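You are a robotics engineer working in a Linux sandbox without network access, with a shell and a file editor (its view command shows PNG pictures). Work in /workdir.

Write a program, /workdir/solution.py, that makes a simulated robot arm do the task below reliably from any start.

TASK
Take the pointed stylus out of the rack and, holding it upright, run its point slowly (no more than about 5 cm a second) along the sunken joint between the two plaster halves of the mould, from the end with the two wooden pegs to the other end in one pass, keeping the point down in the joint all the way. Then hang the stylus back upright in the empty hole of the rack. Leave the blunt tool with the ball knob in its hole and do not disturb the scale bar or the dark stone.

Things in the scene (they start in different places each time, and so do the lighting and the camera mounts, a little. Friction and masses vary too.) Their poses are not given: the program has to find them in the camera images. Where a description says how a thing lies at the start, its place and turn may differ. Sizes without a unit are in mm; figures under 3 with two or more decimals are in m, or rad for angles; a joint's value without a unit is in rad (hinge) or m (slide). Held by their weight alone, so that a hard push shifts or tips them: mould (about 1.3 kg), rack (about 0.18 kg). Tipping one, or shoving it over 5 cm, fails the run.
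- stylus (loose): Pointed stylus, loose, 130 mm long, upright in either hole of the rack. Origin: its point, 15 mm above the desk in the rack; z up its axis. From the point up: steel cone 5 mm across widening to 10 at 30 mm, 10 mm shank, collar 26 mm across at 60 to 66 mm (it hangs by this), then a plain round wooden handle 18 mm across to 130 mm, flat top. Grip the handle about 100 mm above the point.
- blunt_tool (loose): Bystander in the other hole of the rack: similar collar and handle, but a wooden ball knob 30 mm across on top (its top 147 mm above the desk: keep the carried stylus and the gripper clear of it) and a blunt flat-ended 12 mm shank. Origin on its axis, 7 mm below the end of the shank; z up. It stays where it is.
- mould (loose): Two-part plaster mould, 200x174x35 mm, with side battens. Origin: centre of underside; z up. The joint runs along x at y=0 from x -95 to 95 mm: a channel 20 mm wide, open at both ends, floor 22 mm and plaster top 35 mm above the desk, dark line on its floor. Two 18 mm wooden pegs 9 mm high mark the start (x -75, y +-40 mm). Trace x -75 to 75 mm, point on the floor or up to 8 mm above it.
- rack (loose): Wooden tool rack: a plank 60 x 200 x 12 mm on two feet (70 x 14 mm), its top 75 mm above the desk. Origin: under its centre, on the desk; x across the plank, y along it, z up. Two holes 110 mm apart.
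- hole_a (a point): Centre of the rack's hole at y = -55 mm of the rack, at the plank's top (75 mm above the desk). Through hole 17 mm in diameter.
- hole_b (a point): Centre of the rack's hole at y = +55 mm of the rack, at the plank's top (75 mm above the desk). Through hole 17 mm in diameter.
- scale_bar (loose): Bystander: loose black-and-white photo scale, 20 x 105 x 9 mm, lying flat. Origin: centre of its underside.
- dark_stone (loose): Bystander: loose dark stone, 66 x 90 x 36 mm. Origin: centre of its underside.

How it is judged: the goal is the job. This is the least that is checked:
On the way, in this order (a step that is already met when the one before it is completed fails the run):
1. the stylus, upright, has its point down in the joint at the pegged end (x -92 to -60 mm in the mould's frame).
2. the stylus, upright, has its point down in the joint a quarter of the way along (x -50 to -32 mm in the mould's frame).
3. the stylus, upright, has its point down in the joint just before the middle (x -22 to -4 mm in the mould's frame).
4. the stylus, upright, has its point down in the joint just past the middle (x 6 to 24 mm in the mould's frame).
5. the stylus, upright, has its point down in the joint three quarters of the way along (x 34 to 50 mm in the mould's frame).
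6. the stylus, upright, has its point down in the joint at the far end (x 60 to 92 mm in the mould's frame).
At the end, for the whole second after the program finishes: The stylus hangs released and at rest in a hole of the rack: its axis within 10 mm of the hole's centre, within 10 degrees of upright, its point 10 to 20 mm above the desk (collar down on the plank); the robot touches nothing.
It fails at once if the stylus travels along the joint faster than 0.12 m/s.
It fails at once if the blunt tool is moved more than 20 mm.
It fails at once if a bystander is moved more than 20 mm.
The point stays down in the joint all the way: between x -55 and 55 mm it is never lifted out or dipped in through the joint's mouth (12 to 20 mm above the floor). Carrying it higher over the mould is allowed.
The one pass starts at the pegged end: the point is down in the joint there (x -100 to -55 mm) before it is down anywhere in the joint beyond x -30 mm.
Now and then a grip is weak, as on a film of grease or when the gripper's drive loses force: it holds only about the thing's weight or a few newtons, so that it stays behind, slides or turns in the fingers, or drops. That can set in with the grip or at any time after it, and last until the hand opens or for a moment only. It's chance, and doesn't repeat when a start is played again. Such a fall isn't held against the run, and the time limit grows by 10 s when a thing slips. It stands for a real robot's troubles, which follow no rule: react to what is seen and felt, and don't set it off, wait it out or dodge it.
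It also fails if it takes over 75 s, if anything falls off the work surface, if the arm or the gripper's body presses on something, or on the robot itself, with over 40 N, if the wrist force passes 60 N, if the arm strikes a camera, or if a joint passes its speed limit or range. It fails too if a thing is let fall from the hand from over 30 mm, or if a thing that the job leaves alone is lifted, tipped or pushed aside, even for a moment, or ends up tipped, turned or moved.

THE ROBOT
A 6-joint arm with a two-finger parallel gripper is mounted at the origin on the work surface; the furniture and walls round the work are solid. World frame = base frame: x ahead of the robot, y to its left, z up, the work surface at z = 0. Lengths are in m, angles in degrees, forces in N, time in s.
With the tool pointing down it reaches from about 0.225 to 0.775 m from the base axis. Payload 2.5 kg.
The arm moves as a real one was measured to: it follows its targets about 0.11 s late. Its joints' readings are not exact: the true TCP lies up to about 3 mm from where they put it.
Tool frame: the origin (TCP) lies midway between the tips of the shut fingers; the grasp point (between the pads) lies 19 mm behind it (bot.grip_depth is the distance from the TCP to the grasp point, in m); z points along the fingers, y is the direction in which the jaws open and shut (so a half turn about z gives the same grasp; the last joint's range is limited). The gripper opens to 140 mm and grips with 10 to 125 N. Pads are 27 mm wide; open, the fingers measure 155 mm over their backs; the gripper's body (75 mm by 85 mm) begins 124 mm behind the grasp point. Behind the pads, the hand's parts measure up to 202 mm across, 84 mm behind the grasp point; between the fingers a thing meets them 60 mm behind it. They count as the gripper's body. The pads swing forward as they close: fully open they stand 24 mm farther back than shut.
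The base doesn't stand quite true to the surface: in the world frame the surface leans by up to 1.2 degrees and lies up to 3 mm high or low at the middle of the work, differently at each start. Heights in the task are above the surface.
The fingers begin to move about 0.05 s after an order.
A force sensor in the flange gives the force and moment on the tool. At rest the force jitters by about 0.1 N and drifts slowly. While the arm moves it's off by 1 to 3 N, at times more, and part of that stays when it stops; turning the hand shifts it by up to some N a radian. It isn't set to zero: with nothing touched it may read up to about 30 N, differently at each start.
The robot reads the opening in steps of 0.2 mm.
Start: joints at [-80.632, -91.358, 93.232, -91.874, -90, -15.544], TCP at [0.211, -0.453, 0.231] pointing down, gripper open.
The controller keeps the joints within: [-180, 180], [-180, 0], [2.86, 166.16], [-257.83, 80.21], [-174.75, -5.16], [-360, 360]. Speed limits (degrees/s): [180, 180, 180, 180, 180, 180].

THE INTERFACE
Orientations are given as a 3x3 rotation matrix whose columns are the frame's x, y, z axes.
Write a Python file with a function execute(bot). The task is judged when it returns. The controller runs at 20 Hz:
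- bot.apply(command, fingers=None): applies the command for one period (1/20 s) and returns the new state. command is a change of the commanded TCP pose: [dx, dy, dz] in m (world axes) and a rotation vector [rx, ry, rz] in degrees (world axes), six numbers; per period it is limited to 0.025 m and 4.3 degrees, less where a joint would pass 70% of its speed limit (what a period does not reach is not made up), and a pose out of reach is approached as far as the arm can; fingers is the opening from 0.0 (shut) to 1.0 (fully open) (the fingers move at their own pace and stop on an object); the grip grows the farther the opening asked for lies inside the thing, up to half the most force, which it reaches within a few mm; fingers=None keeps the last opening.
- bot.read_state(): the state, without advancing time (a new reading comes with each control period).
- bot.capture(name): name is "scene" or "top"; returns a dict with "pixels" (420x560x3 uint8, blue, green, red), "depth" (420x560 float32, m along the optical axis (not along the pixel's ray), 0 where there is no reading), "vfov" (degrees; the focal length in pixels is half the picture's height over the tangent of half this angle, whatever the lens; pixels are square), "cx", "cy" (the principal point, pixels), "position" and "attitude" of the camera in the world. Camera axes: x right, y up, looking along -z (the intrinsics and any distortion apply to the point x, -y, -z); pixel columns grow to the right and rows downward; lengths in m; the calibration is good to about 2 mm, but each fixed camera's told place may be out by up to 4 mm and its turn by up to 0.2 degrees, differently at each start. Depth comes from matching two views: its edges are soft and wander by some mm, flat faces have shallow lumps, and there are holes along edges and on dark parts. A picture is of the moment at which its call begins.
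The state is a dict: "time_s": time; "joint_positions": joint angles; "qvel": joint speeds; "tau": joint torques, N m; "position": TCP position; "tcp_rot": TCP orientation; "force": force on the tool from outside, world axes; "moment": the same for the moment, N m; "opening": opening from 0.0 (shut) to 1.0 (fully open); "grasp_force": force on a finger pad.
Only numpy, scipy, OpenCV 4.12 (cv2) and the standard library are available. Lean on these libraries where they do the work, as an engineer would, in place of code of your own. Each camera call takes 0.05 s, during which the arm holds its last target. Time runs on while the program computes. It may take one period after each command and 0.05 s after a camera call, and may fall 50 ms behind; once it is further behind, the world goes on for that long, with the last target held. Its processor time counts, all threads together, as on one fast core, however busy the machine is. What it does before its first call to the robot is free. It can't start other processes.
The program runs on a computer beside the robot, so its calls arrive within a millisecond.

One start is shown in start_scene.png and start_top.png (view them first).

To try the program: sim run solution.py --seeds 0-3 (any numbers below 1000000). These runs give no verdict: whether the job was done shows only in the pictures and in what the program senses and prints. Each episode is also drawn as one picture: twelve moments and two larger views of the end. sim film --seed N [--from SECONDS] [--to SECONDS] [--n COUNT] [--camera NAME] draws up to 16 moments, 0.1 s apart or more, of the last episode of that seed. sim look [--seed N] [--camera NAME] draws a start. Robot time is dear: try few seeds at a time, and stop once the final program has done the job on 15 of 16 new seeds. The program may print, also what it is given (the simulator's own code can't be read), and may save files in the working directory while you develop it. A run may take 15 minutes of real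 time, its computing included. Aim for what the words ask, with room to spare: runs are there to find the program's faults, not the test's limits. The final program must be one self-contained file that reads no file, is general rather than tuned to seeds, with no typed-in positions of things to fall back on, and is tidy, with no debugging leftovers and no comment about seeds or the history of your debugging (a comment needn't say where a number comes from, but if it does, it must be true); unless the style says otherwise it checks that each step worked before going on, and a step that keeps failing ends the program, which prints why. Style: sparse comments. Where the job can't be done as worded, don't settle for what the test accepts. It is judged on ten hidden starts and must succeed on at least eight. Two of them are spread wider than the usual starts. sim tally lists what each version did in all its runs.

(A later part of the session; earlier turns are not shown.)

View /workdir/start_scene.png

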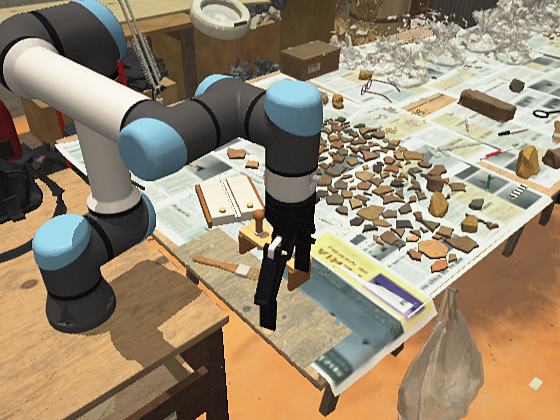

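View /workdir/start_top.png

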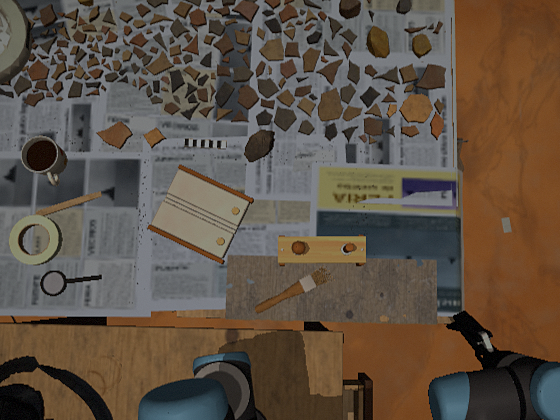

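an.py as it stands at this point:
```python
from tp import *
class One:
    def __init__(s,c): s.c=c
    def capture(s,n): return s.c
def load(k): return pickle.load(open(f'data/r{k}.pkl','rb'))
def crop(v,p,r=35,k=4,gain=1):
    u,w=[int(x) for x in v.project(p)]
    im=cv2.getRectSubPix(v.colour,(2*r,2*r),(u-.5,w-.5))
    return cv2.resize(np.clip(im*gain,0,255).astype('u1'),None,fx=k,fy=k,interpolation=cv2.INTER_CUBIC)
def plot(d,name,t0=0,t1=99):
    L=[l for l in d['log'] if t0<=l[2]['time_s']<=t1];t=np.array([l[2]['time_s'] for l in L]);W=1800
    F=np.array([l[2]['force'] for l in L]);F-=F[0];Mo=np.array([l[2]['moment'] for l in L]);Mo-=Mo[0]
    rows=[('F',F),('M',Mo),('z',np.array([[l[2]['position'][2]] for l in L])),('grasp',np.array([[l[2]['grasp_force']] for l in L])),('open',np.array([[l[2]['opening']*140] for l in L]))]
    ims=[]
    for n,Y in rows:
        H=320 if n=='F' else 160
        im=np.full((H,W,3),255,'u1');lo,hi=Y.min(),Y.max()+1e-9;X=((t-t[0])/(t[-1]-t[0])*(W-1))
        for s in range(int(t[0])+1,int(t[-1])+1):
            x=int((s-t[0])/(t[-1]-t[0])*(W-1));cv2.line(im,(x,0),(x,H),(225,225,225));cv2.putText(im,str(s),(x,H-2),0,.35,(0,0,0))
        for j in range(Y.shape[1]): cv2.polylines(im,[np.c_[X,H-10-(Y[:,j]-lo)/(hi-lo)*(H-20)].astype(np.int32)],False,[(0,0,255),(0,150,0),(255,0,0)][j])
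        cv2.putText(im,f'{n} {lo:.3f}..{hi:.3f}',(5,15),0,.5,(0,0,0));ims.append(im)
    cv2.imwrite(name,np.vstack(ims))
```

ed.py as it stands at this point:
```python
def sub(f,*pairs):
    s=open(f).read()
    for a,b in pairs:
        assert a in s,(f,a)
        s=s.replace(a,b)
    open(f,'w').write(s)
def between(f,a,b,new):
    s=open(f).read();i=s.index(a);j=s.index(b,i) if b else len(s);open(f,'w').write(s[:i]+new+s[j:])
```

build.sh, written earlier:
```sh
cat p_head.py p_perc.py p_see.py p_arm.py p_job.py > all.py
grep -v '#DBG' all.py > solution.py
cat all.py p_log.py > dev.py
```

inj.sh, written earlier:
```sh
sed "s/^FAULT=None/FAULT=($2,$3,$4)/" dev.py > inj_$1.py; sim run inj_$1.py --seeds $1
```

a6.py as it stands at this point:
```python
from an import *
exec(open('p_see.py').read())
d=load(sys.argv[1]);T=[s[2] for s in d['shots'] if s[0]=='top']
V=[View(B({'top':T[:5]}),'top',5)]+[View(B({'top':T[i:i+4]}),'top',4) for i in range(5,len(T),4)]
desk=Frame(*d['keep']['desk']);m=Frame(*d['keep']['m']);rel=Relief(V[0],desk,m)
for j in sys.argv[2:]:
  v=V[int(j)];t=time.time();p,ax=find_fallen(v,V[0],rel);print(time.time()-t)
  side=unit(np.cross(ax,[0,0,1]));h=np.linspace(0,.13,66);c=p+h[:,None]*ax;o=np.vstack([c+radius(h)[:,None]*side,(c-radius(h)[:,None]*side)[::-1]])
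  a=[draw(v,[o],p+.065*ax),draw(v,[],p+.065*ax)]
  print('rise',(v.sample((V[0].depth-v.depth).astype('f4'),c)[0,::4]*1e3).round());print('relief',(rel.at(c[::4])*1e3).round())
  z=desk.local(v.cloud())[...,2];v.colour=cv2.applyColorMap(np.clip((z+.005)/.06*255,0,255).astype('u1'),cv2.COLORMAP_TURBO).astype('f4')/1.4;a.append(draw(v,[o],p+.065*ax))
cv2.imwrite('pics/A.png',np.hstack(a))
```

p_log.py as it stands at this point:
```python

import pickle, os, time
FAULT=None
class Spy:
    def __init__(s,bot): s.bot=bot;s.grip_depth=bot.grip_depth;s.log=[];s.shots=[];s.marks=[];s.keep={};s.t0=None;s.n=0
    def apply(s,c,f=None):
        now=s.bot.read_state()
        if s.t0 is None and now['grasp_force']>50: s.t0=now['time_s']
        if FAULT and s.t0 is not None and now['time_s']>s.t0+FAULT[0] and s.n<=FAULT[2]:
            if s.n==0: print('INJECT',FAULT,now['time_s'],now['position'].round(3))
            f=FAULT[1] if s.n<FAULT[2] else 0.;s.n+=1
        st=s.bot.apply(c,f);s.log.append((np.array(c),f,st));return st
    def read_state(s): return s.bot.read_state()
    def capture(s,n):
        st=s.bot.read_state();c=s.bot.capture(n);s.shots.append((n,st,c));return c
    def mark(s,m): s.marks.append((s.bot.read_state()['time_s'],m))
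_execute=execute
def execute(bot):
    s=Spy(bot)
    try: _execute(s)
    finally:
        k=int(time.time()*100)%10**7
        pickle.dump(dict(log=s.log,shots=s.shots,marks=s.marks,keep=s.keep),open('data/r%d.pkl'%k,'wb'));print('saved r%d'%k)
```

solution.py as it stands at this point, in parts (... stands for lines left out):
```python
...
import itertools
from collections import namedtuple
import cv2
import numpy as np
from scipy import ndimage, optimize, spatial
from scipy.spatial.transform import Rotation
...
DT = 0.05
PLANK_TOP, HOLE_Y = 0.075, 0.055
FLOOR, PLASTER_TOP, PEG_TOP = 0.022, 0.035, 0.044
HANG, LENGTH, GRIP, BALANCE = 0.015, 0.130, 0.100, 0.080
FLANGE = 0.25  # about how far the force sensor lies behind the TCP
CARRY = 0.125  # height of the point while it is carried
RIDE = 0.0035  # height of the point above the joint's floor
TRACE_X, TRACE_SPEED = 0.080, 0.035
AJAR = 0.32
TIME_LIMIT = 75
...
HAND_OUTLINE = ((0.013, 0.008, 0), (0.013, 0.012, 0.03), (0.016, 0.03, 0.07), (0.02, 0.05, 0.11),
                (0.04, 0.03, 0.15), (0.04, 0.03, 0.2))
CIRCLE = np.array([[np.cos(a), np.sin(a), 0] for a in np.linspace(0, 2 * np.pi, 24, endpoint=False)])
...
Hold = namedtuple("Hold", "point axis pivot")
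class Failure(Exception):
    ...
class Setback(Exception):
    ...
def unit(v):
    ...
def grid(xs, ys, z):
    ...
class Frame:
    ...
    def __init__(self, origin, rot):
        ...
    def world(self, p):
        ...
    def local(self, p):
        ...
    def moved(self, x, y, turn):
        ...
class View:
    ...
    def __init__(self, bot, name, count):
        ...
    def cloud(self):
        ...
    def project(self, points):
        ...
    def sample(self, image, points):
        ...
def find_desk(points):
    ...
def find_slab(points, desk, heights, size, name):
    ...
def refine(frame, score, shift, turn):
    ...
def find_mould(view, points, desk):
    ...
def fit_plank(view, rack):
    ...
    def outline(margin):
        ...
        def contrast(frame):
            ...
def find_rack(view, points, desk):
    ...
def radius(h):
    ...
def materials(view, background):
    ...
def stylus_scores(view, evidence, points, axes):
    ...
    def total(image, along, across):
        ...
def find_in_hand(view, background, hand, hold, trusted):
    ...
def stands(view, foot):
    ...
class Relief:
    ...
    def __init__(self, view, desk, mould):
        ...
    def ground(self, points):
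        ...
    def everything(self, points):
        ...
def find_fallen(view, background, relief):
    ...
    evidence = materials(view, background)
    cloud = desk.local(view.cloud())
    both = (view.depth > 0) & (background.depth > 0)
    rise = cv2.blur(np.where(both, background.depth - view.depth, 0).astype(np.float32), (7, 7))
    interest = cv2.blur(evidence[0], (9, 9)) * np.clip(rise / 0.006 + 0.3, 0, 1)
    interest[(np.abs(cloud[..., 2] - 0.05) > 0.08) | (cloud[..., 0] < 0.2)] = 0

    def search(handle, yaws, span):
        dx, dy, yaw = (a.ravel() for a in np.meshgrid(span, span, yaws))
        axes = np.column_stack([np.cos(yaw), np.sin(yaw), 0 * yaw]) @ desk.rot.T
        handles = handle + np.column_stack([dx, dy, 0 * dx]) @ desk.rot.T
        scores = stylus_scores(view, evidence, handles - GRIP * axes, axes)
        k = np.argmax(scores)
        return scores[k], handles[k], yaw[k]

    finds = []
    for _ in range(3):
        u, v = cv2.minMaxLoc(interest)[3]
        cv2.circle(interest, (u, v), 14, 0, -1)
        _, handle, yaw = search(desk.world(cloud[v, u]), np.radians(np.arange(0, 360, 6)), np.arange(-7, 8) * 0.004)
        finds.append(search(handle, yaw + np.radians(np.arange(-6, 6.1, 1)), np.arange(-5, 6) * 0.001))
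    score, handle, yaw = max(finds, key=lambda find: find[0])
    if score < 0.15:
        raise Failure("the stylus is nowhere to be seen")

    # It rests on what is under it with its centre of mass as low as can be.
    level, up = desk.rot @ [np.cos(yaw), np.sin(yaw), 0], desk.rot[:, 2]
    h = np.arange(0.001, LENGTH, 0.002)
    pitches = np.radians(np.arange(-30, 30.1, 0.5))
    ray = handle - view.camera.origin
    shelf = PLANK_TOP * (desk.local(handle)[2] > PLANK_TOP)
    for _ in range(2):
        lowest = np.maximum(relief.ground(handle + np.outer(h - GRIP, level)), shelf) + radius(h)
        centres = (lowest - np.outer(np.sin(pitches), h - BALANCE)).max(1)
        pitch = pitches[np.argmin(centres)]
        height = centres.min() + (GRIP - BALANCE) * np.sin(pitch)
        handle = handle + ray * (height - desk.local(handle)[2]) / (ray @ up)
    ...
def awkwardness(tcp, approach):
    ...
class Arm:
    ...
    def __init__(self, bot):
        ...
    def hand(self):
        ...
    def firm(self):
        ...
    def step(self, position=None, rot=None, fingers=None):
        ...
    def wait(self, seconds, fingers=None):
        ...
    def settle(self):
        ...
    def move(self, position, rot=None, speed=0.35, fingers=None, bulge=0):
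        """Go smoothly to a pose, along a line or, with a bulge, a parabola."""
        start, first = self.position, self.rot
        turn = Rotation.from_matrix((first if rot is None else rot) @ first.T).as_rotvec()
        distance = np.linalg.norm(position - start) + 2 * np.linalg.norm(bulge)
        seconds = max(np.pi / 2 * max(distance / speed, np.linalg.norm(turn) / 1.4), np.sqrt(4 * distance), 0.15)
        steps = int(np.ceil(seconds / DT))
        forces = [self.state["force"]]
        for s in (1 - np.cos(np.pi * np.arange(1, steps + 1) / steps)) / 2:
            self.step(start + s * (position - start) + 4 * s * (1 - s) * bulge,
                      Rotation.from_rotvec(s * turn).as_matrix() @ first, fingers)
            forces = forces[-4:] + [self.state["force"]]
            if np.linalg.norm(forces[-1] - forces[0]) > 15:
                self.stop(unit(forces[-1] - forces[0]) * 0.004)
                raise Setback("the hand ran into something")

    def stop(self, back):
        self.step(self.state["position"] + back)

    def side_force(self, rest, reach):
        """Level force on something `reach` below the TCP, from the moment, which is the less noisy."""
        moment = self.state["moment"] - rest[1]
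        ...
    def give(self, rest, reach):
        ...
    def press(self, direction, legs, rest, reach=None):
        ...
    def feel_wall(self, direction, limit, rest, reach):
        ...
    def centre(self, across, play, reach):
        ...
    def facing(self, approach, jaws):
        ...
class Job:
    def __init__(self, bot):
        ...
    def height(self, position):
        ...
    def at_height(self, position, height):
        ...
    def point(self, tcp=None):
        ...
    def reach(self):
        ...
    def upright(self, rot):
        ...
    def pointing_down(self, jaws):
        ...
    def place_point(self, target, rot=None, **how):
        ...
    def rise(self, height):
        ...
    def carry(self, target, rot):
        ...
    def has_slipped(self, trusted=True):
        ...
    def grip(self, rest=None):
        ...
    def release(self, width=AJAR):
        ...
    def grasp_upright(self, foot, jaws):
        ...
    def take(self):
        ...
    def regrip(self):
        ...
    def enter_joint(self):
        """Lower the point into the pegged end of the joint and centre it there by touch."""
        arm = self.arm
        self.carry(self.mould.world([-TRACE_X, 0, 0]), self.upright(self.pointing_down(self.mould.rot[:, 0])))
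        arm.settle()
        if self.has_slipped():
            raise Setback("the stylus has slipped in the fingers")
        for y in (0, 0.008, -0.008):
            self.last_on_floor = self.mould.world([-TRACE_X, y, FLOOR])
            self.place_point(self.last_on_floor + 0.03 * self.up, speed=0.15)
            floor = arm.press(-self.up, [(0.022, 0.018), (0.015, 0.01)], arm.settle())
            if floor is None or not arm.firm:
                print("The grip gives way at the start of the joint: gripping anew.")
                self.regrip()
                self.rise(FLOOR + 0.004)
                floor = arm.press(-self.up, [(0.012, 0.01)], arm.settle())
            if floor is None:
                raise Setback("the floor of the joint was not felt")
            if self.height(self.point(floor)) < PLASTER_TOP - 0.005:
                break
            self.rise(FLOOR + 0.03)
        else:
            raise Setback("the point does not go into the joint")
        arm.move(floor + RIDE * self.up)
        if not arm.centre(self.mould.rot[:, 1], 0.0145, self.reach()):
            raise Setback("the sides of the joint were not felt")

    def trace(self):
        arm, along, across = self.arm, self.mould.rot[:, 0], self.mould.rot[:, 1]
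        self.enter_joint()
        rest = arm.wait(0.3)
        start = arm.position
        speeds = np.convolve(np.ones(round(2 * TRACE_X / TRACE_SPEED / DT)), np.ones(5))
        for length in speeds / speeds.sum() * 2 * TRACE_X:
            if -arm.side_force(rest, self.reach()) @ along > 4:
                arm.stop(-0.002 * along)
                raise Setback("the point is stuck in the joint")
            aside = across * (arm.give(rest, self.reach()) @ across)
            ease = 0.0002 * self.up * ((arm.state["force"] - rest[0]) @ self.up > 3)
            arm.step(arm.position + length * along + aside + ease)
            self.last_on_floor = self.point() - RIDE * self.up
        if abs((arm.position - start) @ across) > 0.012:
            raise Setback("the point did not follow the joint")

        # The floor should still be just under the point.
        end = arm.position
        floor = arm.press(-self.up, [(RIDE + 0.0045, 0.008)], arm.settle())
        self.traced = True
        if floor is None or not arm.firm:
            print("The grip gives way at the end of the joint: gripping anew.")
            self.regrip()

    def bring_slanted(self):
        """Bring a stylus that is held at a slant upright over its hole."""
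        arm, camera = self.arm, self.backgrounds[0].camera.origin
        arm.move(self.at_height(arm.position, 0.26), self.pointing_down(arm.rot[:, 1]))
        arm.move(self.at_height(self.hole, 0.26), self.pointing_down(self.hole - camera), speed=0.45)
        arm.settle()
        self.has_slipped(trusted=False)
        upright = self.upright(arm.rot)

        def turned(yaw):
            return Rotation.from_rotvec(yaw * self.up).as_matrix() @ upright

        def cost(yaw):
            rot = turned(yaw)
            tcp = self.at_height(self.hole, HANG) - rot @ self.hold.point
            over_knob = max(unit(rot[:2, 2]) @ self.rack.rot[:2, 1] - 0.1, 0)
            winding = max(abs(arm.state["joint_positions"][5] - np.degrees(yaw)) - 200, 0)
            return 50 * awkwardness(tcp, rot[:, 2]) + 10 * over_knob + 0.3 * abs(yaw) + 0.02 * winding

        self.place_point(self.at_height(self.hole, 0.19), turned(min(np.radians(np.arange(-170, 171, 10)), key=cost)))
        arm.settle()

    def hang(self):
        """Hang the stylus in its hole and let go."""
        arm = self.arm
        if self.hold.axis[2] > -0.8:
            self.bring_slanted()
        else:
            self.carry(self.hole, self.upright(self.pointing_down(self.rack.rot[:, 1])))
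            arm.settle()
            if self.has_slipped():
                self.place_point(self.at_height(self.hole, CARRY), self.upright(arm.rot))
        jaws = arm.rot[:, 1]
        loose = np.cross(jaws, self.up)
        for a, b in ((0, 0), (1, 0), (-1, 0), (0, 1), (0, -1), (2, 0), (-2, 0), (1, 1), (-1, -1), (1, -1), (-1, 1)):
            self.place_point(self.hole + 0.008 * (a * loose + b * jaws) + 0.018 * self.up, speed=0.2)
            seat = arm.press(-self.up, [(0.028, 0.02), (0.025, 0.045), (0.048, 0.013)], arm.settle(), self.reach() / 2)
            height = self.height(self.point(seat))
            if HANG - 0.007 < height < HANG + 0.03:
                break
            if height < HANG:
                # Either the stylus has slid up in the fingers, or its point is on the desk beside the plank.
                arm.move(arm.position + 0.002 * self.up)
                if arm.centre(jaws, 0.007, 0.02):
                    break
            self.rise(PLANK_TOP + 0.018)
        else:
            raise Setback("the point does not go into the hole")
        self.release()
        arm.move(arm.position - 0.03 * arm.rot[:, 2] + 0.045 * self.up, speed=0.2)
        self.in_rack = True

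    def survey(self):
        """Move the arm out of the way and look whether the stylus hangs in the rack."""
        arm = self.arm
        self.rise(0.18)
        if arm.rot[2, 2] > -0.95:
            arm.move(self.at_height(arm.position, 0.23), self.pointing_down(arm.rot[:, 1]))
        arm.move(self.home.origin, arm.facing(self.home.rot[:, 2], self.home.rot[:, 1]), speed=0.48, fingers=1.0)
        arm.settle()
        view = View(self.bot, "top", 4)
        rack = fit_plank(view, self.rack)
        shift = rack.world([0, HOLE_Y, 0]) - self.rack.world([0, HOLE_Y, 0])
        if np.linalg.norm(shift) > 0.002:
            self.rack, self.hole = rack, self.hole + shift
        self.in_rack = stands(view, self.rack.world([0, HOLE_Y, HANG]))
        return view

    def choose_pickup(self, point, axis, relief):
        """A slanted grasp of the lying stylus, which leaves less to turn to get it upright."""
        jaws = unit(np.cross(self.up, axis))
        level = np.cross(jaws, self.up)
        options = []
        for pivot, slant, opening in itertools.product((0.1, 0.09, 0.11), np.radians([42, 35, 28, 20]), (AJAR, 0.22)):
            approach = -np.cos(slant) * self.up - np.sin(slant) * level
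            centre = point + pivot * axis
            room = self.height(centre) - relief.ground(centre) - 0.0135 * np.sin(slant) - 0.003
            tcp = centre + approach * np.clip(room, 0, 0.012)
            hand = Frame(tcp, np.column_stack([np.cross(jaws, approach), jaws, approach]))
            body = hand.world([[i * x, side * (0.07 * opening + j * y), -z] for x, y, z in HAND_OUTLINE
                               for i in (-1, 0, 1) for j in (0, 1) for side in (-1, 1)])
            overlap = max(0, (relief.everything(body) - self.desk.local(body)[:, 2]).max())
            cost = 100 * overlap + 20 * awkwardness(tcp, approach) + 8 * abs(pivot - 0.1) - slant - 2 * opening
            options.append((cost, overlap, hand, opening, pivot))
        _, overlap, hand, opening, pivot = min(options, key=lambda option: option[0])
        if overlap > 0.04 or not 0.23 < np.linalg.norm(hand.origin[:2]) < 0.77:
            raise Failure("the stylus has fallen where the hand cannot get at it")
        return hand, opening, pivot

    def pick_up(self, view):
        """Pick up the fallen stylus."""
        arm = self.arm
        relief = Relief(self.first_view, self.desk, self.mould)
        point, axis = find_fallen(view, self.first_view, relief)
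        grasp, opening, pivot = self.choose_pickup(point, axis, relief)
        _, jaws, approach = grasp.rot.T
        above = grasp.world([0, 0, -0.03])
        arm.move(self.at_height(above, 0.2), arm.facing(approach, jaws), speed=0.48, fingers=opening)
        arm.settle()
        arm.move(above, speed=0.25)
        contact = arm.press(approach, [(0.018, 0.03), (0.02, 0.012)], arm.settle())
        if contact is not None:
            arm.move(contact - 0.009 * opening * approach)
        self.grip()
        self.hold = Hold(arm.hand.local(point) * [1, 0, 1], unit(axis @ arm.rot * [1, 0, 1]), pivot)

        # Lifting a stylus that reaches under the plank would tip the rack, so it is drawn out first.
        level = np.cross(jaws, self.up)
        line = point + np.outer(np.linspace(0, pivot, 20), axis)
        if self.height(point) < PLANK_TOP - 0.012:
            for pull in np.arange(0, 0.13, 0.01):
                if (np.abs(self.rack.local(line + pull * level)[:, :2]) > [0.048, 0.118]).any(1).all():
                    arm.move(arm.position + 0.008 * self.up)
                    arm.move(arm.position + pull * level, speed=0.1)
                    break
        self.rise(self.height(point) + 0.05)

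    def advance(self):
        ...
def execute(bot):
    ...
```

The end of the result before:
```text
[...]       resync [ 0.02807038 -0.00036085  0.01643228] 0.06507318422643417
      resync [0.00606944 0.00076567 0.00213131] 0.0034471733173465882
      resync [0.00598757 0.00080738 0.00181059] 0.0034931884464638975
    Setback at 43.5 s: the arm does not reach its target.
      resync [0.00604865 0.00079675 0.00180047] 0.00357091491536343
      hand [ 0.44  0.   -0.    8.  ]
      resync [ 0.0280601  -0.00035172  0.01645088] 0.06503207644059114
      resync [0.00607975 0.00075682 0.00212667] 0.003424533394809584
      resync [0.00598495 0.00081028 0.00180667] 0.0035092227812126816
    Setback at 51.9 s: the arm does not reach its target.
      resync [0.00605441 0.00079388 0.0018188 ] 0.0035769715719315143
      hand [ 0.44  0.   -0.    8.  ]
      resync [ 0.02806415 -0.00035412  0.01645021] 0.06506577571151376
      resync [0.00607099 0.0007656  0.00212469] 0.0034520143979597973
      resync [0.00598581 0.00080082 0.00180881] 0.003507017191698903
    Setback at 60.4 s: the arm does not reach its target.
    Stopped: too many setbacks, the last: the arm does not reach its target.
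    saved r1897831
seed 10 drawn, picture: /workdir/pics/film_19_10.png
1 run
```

```bash
cd /workdir; wc -l solution.py; sed -i 's/^for j in sys.argv\[2:\]:/Relief.at=Relief.everything\nfor j in sys.argv[2:]:/' a6.py; python3 a6.py 1885393 1; cp pics/A.png pics/C.png; python3 a6.py 1897831 1;  python3 -c "
from an import *
cv2.imwrite('pics/A.png',np.vstack([cv2.imread('pics/C.png'),cv2.imread('pics/A.png')]))
for c,f,s in load(1897831)['log'][::4]:
    if 18<s['time_s']<27: print(round(s['time_s'],2),s['joint_positions'].round(),s['position'].round(3),s['tcp_rot'][:,2].round(2))"
```

View /workdir/pics/A.png

View /workdir/pics/film_19_10.png

```text
823 solution.py
  fallen [0.42, 0.02, -0.01] [ 0.58  -0.088  0.012] 180.0
  rests -3.5 0.010863301116280009
0.10312128067016602
rise [ 6.  8.  7.  4.  7.  7.  7. 15. 19. 20. 15. 12. 15. 15. 15. 13.  6.]
relief [0. 0. 0. 0. 0. 0. 0. 0. 0. 0. 0. 0. 0. 0. 0. 0. 0.]
  fallen [0.6, 0.59, -0.17] [0.337 0.244 0.026] 181.0
  rests -29.999999999999996 0.028499999999999998
0.1037759780883789
rise [-0.  0.  3.  2.  3.  6. 10. 34. 41. 34. 34. 29. 26. 22. 15. 10.  4.]
relief [35. 35. 35. 35. 35. 35. 35.  0.  0.  0.  0.  0.  0.  0.  0.  0.  0.]
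18.13 [  25. -101.  149. -163. -100.   22.] [0.345 0.241 0.026] [ 0.45  0.02 -0.89]
18.33 [  25. -101.  149. -164. -100.   22.] [0.346 0.241 0.024] [ 0.45  0.02 -0.89]
18.53 [  25. -101.  149. -164. -100.   22.] [0.346 0.241 0.023] [ 0.45  0.02 -0.89]
18.73 [  25. -101.  149. -164. -100.   22.] [0.346 0.241 0.023] [ 0.45  0.02 -0.89]
18.93 [  25. -101.  149. -164. -100.   22.] [0.346 0.241 0.023] [ 0.45  0.02 -0.89]
19.13 [  25. -101.  149. -164. -100.   22.] [0.346 0.241 0.023] [ 0.46  0.02 -0.89]
19.33 [  25. -101.  149. -164. -100.   22.] [0.346 0.241 0.023] [ 0.46  0.02 -0.89]
19.53 [  25. -103.  148. -160. -100.   22.] [0.346 0.241 0.036] [ 0.45  0.02 -0.89]
19.73 [  25. -108.  145. -153. -100.   22.] [0.347 0.241 0.066] [ 0.46  0.02 -0.89]
19.93 [  24. -110.  143. -147.  -99.   21.] [0.346 0.24  0.08 ] [ 0.44  0.02 -0.9 ]
20.13 [  22. -112.  134. -131.  -96.   20.] [0.348 0.24  0.122] [ 0.34  0.01 -0.94]
20.33 [  18. -110.  118. -109.  -93.   17.] [0.35  0.24  0.188] [ 0.19  0.01 -0.98]
20.53 [  16. -104.  103.  -91.  -90.   15.] [0.35  0.239 0.246] [ 0.05  0.01 -1.  ]
20.73 [  15. -102.   96.  -84.  -89.   14.] [0.351 0.238 0.271] [-0.01  0.01 -1.  ]
20.93 [  13. -102.   96.  -84.  -89.   14.] [0.36  0.222 0.272] [-0.02  0.01 -1.  ]
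21.13 [   6. -101.   96.  -84.  -89.   12.] [0.386 0.178 0.271] [-0.02  0.01 -1.  ]
21.33 [ -3. -99.  94. -84. -89.  12.] [0.424 0.113 0.27 ] [-0.02  0.01 -1.  ]
21.53 [-12. -95.  91. -85. -90.  12.] [0.469 0.038 0.269] [-0.02  0.01 -1.  ]
21.73 [-19. -89.  85. -85. -90.  14.] [ 0.511 -0.035  0.267] [-0.02  0.01 -1.  ]
21.93 [-24. -83.  79. -85. -90.  17.] [ 0.544 -0.092  0.266] [-0.02  0.01 -1.  ]
22.13 [-26. -80.  75. -85. -90.  19.] [ 0.562 -0.124  0.265] [-0.02  0.01 -1.  ]
22.33 [-26. -79.  75. -84. -90.  19.] [ 0.566 -0.129  0.265] [-0.02  0.01 -1.  ]
22.58 [-26. -79.  74. -84. -90.  19.] [ 0.566 -0.129  0.265] [-0.02  0.01 -1.  ]
22.78 [-26. -77.  71. -81. -91.  18.] [ 0.565 -0.13   0.266] [-0.06  0.01 -1.  ]
22.98 [-24. -72.  64. -73. -94.  15.] [ 0.565 -0.131  0.268] [-0.16  0.   -0.99]
23.18 [-22. -64.  52. -62. -98.  12.] [ 0.563 -0.132  0.271] [-0.31 -0.02 -0.95]
23.38 [ -19.  -53.   35.  -47. -103.    9.] [ 0.562 -0.134  0.274] [-0.47 -0.07 -0.88]
23.58 [ -16.  -39.   13.  -29. -108.    6.] [ 0.561 -0.136  0.277] [-0.61 -0.14 -0.78]
23.78 [ -13.  -31.    3.  -17. -114.    3.] [ 0.544 -0.137  0.271] [-0.72 -0.25 -0.65]
23.98 [ -10.  -27.    3.  -10. -120.    0.] [ 0.53  -0.138  0.269] [-0.79 -0.37 -0.49]
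24.18 [  -8.  -25.    6.   -4. -126.   -2.] [ 0.527 -0.14   0.272] [-0.81 -0.49 -0.33]
24.38 [  -6.  -27.   15.   -3. -131.   -2.] [ 0.526 -0.142  0.275] [-0.79 -0.58 -0.2 ]
24.58 [  -4.  -29.   22.   -2. -134.   -3.] [ 0.525 -0.143  0.277] [-0.76 -0.65 -0.11]
24.78 [  -3.  -30.   26.   -2. -136.   -3.] [ 0.524 -0.143  0.278] [-0.73 -0.68 -0.07]
24.98 [  -3.  -30.   27.   -2. -136.   -3.] [ 0.524 -0.143  0.278] [-0.73 -0.68 -0.06]
25.18 [  -3.  -29.   25.   -1. -136.   -3.] [ 0.526 -0.143  0.279] [-0.73 -0.69 -0.06]
25.38 [  -3.  -22.   10.    9. -137.   -2.] [ 0.543 -0.144  0.289] [-0.72 -0.7  -0.03]
25.58 [  -3.  -18.    3.   14. -137.   -2.] [ 0.546 -0.144  0.292] [-0.71 -0.7  -0.02]
25.78 [  -3.  -18.    3.   14. -137.   -2.] [ 0.546 -0.144  0.292] [-0.71 -0.71 -0.02]
25.98 [  -3.  -18.    3.   14. -137.   -2.] [ 0.546 -0.144  0.292] [-0.71 -0.71 -0.02]
26.18 [  -3.  -18.    3.   14. -137.   -2.] [ 0.546 -0.144  0.293] [-0.71 -0.71 -0.01]
26.38 [  -3.  -18.    3.   14. -138.   -2.] [ 0.546 -0.144  0.293] [-0.71 -0.71 -0.01]
26.58 [  -3.  -18.    3.   14. -138.   -2.] [ 0.546 -0.144  0.293] [-0.71 -0.71 -0.01]
26.78 [  -3.  -20.    6.   12. -137.   -3.] [ 0.546 -0.145  0.292] [-0.71 -0.71 -0.03]
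26.98 [  -3.  -26.   15.    1. -137.   -9.] [ 0.546 -0.144  0.29 ] [-0.7  -0.7  -0.12]
```

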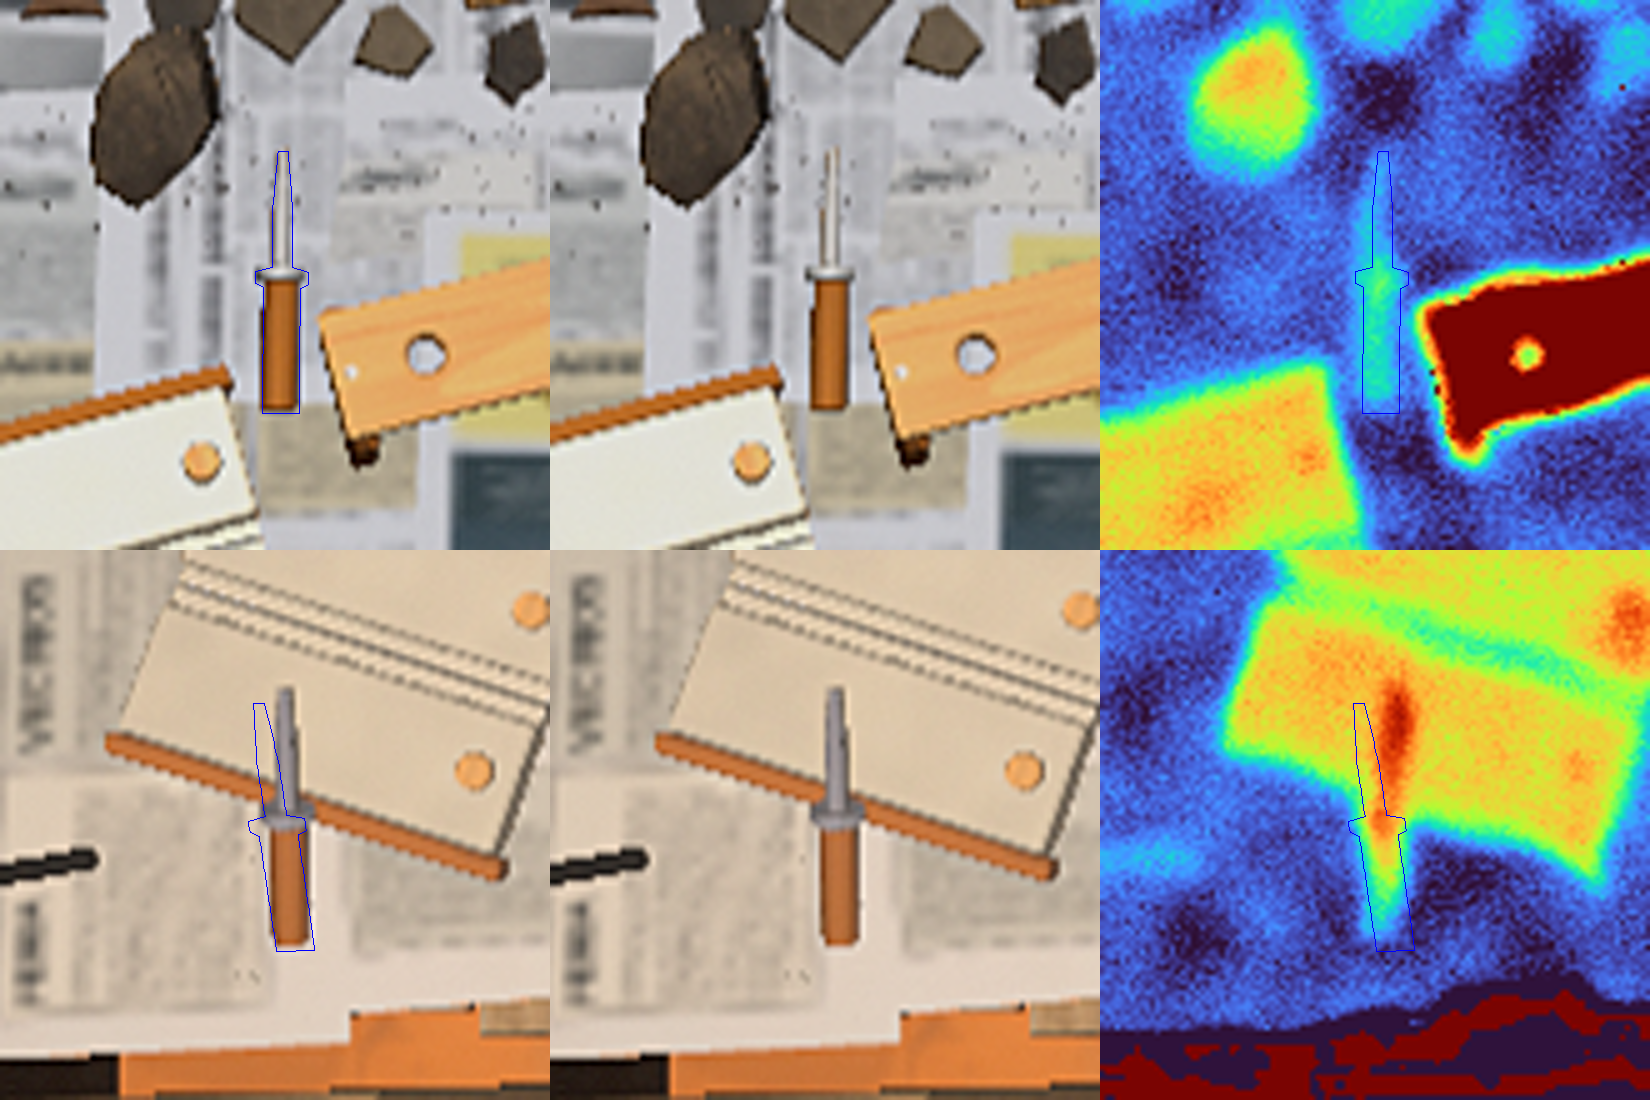

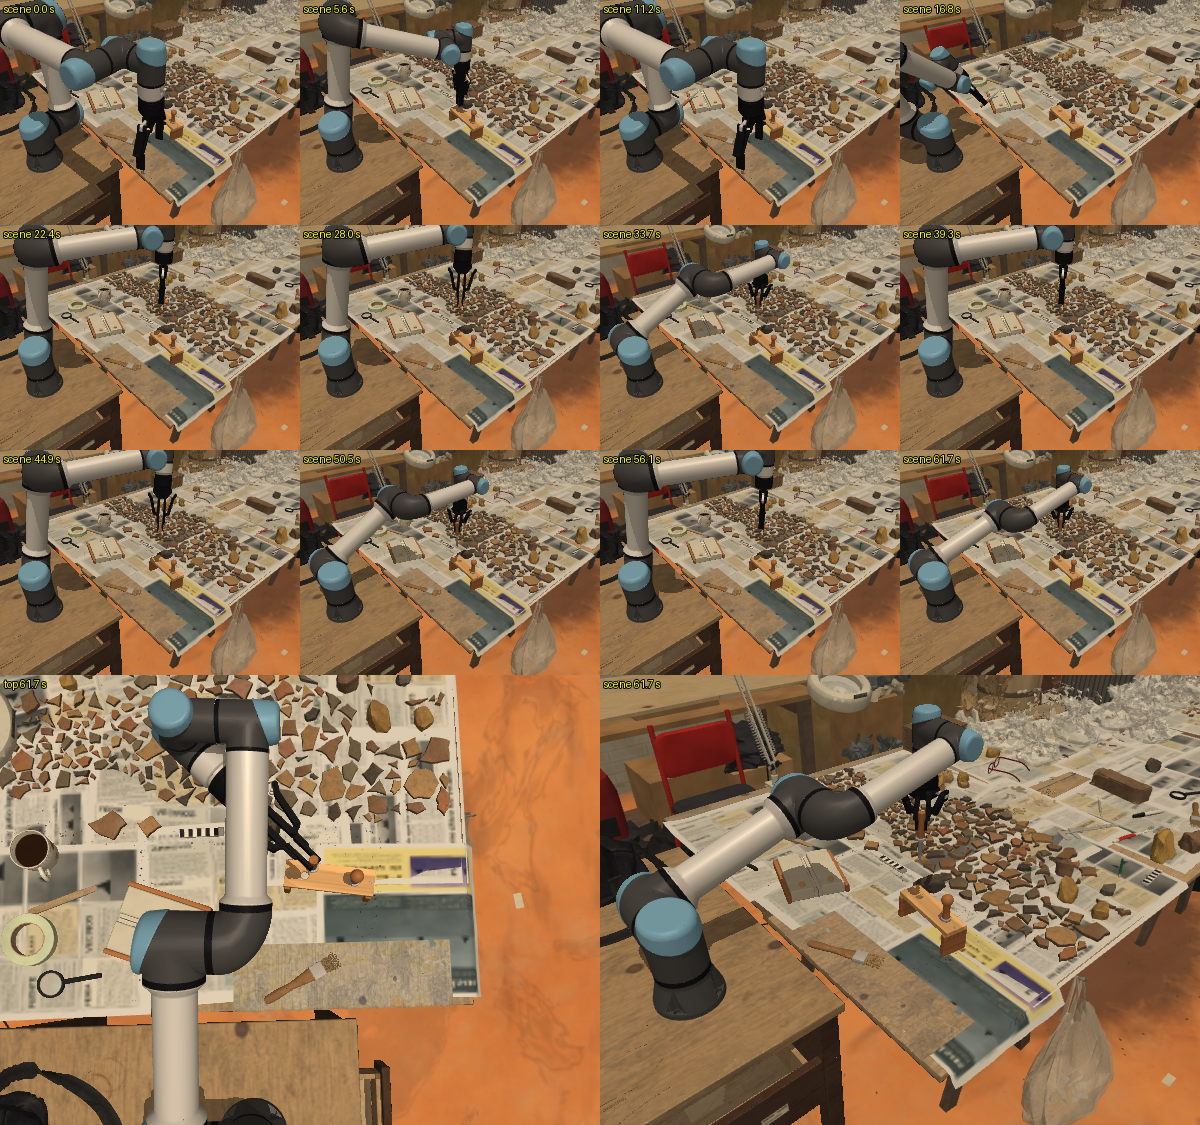

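```bash
cd /workdir; python3 - <<'E'
from ed import *
between('p_see.py','    def search(handle',None,'''    up = desk.rot[:, 2]

    def direction(yaw, pitch):
        return np.stack([np.cos(yaw) * np.cos(pitch), np.sin(yaw) * np.cos(pitch), 0 * yaw + np.sin(pitch)], -1) @ desk.rot.T

    def search(handle, yaws, span, pitch=0):
        dx, dy, yaw = (a.ravel() for a in np.meshgrid(span, span, yaws))
        axes = direction(yaw, pitch)
        handles = handle + np.column_stack([dx, dy]) @ desk.rot[:, :2].T
        scores = stylus_scores(view, evidence, handles - GRIP * axes, axes)
        k = np.argmax(scores)
        return scores[k], handles[k], yaw[k]

    finds = []
    for _ in range(3):
        u, v = cv2.minMaxLoc(interest)[3]
        cv2.circle(interest, (u, v), 14, 0, -1)
        finds.append(search(desk.world(cloud[v, u]), np.radians(np.arange(0, 360, 6)), np.arange(-7, 8) * 0.004))
    score, handle, yaw = max(finds, key=lambda find: find[0])

    # It rests on what is under it with its centre of mass as low as can be.
    shelf = PLANK_TOP * (desk.local(handle)[2] > PLANK_TOP)
    h, pitches, pitch = np.arange(0.001, LENGTH, 0.002), np.radians(np.arange(-35, 35.1, 0.5)), 0
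    for _ in range(3):
        score, handle, yaw = search(handle, yaw + np.radians(np.arange(-8, 9)), np.arange(-5, 6) * 0.001, pitch)
        ground = relief.ground(handle + np.outer(h - GRIP, direction(yaw, pitch)))
        centres = (np.maximum(ground, shelf) + radius(h) - np.outer(np.sin(pitches), h - BALANCE)).max(1)
        pitch = pitches[np.argmin(centres)]
        height = centres.min() + (GRIP - BALANCE) * np.sin(pitch)
        ray = handle - view.camera.origin
        handle = handle + ray * (height - desk.local(handle)[2]) / (ray @ up)
        print('  fallen',round(float(score),2),handle.round(3),np.degrees([yaw,pitch]).round(1),round(height,4)) #DBG
    if score < 0.15:
        raise Failure("the stylus is nowhere to be seen")
    axis = direction(yaw, pitch)
    return handle - GRIP * axis, axis

''')
sub('p_see.py',("= 0\n\n    up = desk.rot[:, 2]\n","= 0\n"),("(ray @ up)","(ray @ desk.rot[:, 2])"),
("""        return np.stack([np.cos(yaw) * np.cos(pitch), np.sin(yaw) * np.cos(pitch), 0 * yaw + np.sin(pitch)], -1) @ desk.rot.T
""","""        level = np.stack([np.cos(yaw), np.sin(yaw)], -1) @ desk.rot[:, :2].T
        return np.cos(pitch) * level + np.sin(pitch) * desk.rot[:, 2]
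"""))
sub('p_arm.py',("    def stop(self",'''    def swing(self, position, rot, fingers=None):
        """A long move that curves round the base."""
        middle = (self.position + position)[:2] / 2
        distance = (np.linalg.norm(self.position[:2]) + np.linalg.norm(position[:2])) / 2
        self.move(position, rot, 0.48, fingers, bulge=np.r_[distance * unit(middle) - middle, 0])
        return self.settle()

    def stop(self'''),("distance = np.linalg.norm(position - start) + 2 * np.linalg.norm(bulge)","distance = np.hypot(np.linalg.norm(position - start), 4 * np.linalg.norm(bulge))"),
("        return self.settle()\n\n    def stop","        self.settle()\n\n    def stop"))
between('p_job.py','    def bring_slanted','    def hang(','''    def bring_slanted(self):
        """Bring a stylus that is held at a slant upright over its hole."""
        arm, camera = self.arm, self.backgrounds[0].camera.origin
        arm.move(self.at_height(arm.position, 0.26), self.pointing_down(arm.rot[:, 1]))
        lookout = self.at_height(0.5 * unit(self.hole * [1, 1, 0]), 0.26)
        arm.swing(lookout, self.pointing_down(lookout - camera))
        self.has_slipped(trusted=False)
        tip_up = Rotation.from_matrix(self.upright(arm.rot) @ arm.rot.T).as_rotvec()
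        target = self.at_height(self.hole, CARRY)
        options = []
        for yaw, short in itertools.product(np.radians(np.arange(-165, 166, 15)), (0, 0.2)):
            turn = Rotation.from_rotvec(yaw * self.up) * Rotation.from_rotvec(tip_up - short * unit(tip_up))
            rot = turn.as_matrix() @ arm.rot
            tcp = target - rot @ self.hold.point
            poses = [(lookout + s * (tcp - lookout), (turn ** s).apply(arm.rot[:, 2])) for s in (0.5, 0.75, 1)]
            poses.append((tcp - (CARRY - HANG) * self.up, rot[:, 2]))
            over_knob = max(unit(rot[:2, 2]) @ self.rack.rot[:2, 1] - 0.1, 0)
            winding = max(abs(arm.state["joint_positions"][5] - np.degrees(yaw)) - 200, 0)
            cost = 50 * max(awkwardness(*pose) for pose in poses) + 10 * over_knob + 0.02 * winding
            options.append((cost + 0.3 * abs(yaw) + 5 * short, rot))
        rot = min(options, key=lambda option: option[0])[1]
        print('  lean',round(min(o[0] for o in options),2),rot[:,2].round(2),(rot@self.hold.axis).round(2)) #DBG
        self.place_point(target, rot)
        arm.settle()

''')
sub('p_job.py',("""        arm.move(self.home.origin, arm.facing(self.home.rot[:, 2], self.home.rot[:, 1]), speed=0.48, fingers=1.0)
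        arm.settle()
""","""        arm.swing(self.home.origin, arm.facing(self.home.rot[:, 2], self.home.rot[:, 1]), fingers=1.0)
"""),("""        arm.move(self.at_height(above, 0.2), arm.facing(approach, jaws), speed=0.48, fingers=opening)
        arm.settle()
""","""        arm.swing(self.at_height(above, 0.2), arm.facing(approach, jaws), fingers=opening)
"""),("        end = arm.position\n","        end = arm.position #DBG\n"),
("        jaws = arm.rot[:, 1]\n        loose","        jaws = arm.rot[:, 1]\n        loose"),
("""        options = []
        for pivot, slant, opening in itertools.product((0.1, 0.09, 0.11), np.radians([42, 35, 28, 20]), (AJAR, 0.22)):
""","""        slants = np.radians([20, 28, 35, 42] + [50] * int(axis @ self.up < -0.2))
        options = []
        for pivot, slant, opening in itertools.product((0.1, 0.09, 0.11), slants, (AJAR, 0.22)):
"""),
("The grip gives way at the start of the joint: gripping anew.","The grip or the floor feels soft at the start of the joint: gripping anew."),
("The grip gives way at the end of the joint: gripping anew.","The grip or the floor feels soft at the end of the joint: gripping anew."))
sub('p_log.py',("        if FAULT and s.t0","        if FAULT and s.n and f is not None: s.n=10**6\n        if FAULT and s.t0"))
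E
sh build.sh; python3 -m pyflakes solution.py; python3 a6.py 1897831 1; sh inj.sh 10 3.0 0.2 8; sh inj.sh 11 3.5 0.127 999; sh inj.sh 12 11 0.128 999
```

```text
  fallen 0.6 [0.337 0.242 0.034] [181. -26.] 0.022
  fallen 0.64 [0.339 0.242 0.034] [175. -26.] 0.022
  fallen 0.64 [0.339 0.242 0.034] [175. -26.] 0.022
0.07033061981201172
rise [ 4.  6.  9. 10. 15. 12. 15. 22. 37. 39. 34. 29. 29. 24. 17. 12.  4.]
relief [35. 35. 35. 35. 35. 35. 35. 35.  0.  0.  0.  0.  0.  0.  0.  0.  0.]
seed 10: ran (67.69 s, 0.39 s of it while the program computed)
  peaks (forces smoothed over 0.04 s; joint_speed as a share of its limit): {'wrist_N': 12.86, 'joint_speed': 0.51}
  printed:
      bulk [3.8 1.8]
      grip 15.8 60.7
      gave [-0.     -0.0001 -0.06  ]
    INJECT (3.0, 0.2, 8) 8.05 [0.43  0.13  0.216]
      hand [ 0.28  0.   10.   -2.  ]
    Setback at 8.7 s: the stylus has left the fingers.
      rack shift [-0.0001 -0.      0.    ]
      stands 0
    The stylus is not in the rack: fetching it.
      stands 0
      fallen 0.54 [0.335 0.245 0.035] [154. -26.] 0.022
      fallen 0.61 [0.34  0.241 0.038] [148. -35.] 0.0256
      fallen 0.62 [0.34  0.242 0.034] [145.  -25.5] 0.0215
      overlap 0
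      pickup [0.345 0.239 0.029] [ 0.62 -0.43 -0.66] 0.32 0.1 None
      grip 13.9 64.0
      hand [ 0.44  3.   -2.    2.  ]
      lean 0.47 [-0.63 -0.69 -0.36] [ 0.02 -0.01  1.  ]
      seat True [-0.0003  0.0546  0.0731]
      seat True [-0.0044  0.0484  0.0732]
      seat True [0.0059 0.0601 0.0135]
      grip 15.8 60.7
      gave [-0.   -0.   -0.06]
      hand [ 0.26 -1.5   2.   -4.  ]
      floor [-0.08   0.     0.021]
      walls 0.0089 -0.0056
      end [0.16 0.   0.  ] 0.0036
      hand [0.3 1.5 2.  0. ]
      seat True [0.0001 0.0549 0.0151]
      rack shift [-0.0001 -0.0001  0.    ]
      stands 53
    Done: the joint is traced and the stylus hangs in the rack.
    saved r1919832
seed 10 drawn, picture: /workdir/pics/film_20_10.png
1 run
seed 11: ran (19.02 s, 0.53 s of it while the program computed)
  peaks (forces smoothed over 0.04 s; joint_speed as a share of its limit): {'wrist_N': 6.3, 'joint_speed': 0.27}
  printed:
      bulk [2.9 4.8]
      grip 15.9 60.7
      gave [-0.   -0.   -0.06]
      hand [ 0.32  0.    8.   -2.  ]
    INJECT (3.5, 0.127, 999) 8.2417 [ 0.411 -0.016  0.204]
    The grip or the floor feels soft at the start of the joint: gripping anew.
      grip 0.0 0.0
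      grip 0.0 0.0
    Setback at 14.6 s: the fingers get no firm hold of the handle.
      rack shift [-0.0001  0.0001 -0.    ]
      stands 0
    The stylus is not in the rack: fetching it.
      stands 0
      fallen 0.11 [ 0.539 -0.35   0.086] [227.   -3.5] 0.0859
      fallen 0.11 [ 0.539 -0.35   0.086] [228.   -3.5] 0.0859
      fallen 0.11 [ 0.539 -0.35   0.086] [228.   -3.5] 0.0859
    Stopped: the stylus is nowhere to be seen.
    saved r1924851
seed 11 drawn, picture: /workdir/pics/film_21_11.png
1 run
seed 12: ran (34.9 s, 0.4 s of it while the program computed)
  peaks (forces smoothed over 0.04 s; joint_speed as a share of its limit): {'wrist_N': 7.0, 'joint_speed': 0.26}
  printed:
      bulk [1.2 4.7]
      grip 15.9 60.7
      gave [-0.    0.   -0.06]
      hand [ 0.28  0.    8.   -4.  ]
      floor [-0.08   0.     0.022]
      walls 0.0083 -0.0062
    INJECT (11, 0.128, 999) 15.6 [0.439 0.097 0.107]
      end [ 0.16 -0.    0.  ] 0.0036
    The grip or the floor feels soft at the end of the joint: gripping anew.
      grip 15.9 60.7
      hand [0.39 4.5  8.   4.  ]
      seat True [-0.0009  0.0557  0.016 ]
      rack shift [ 0.     -0.0001  0.    ]
      stands 37
    Done: the joint is traced and the stylus hangs in the rack.
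    saved r1933580
seed 12 drawn, picture: /workdir/pics/film_22_12.png
1 run
```

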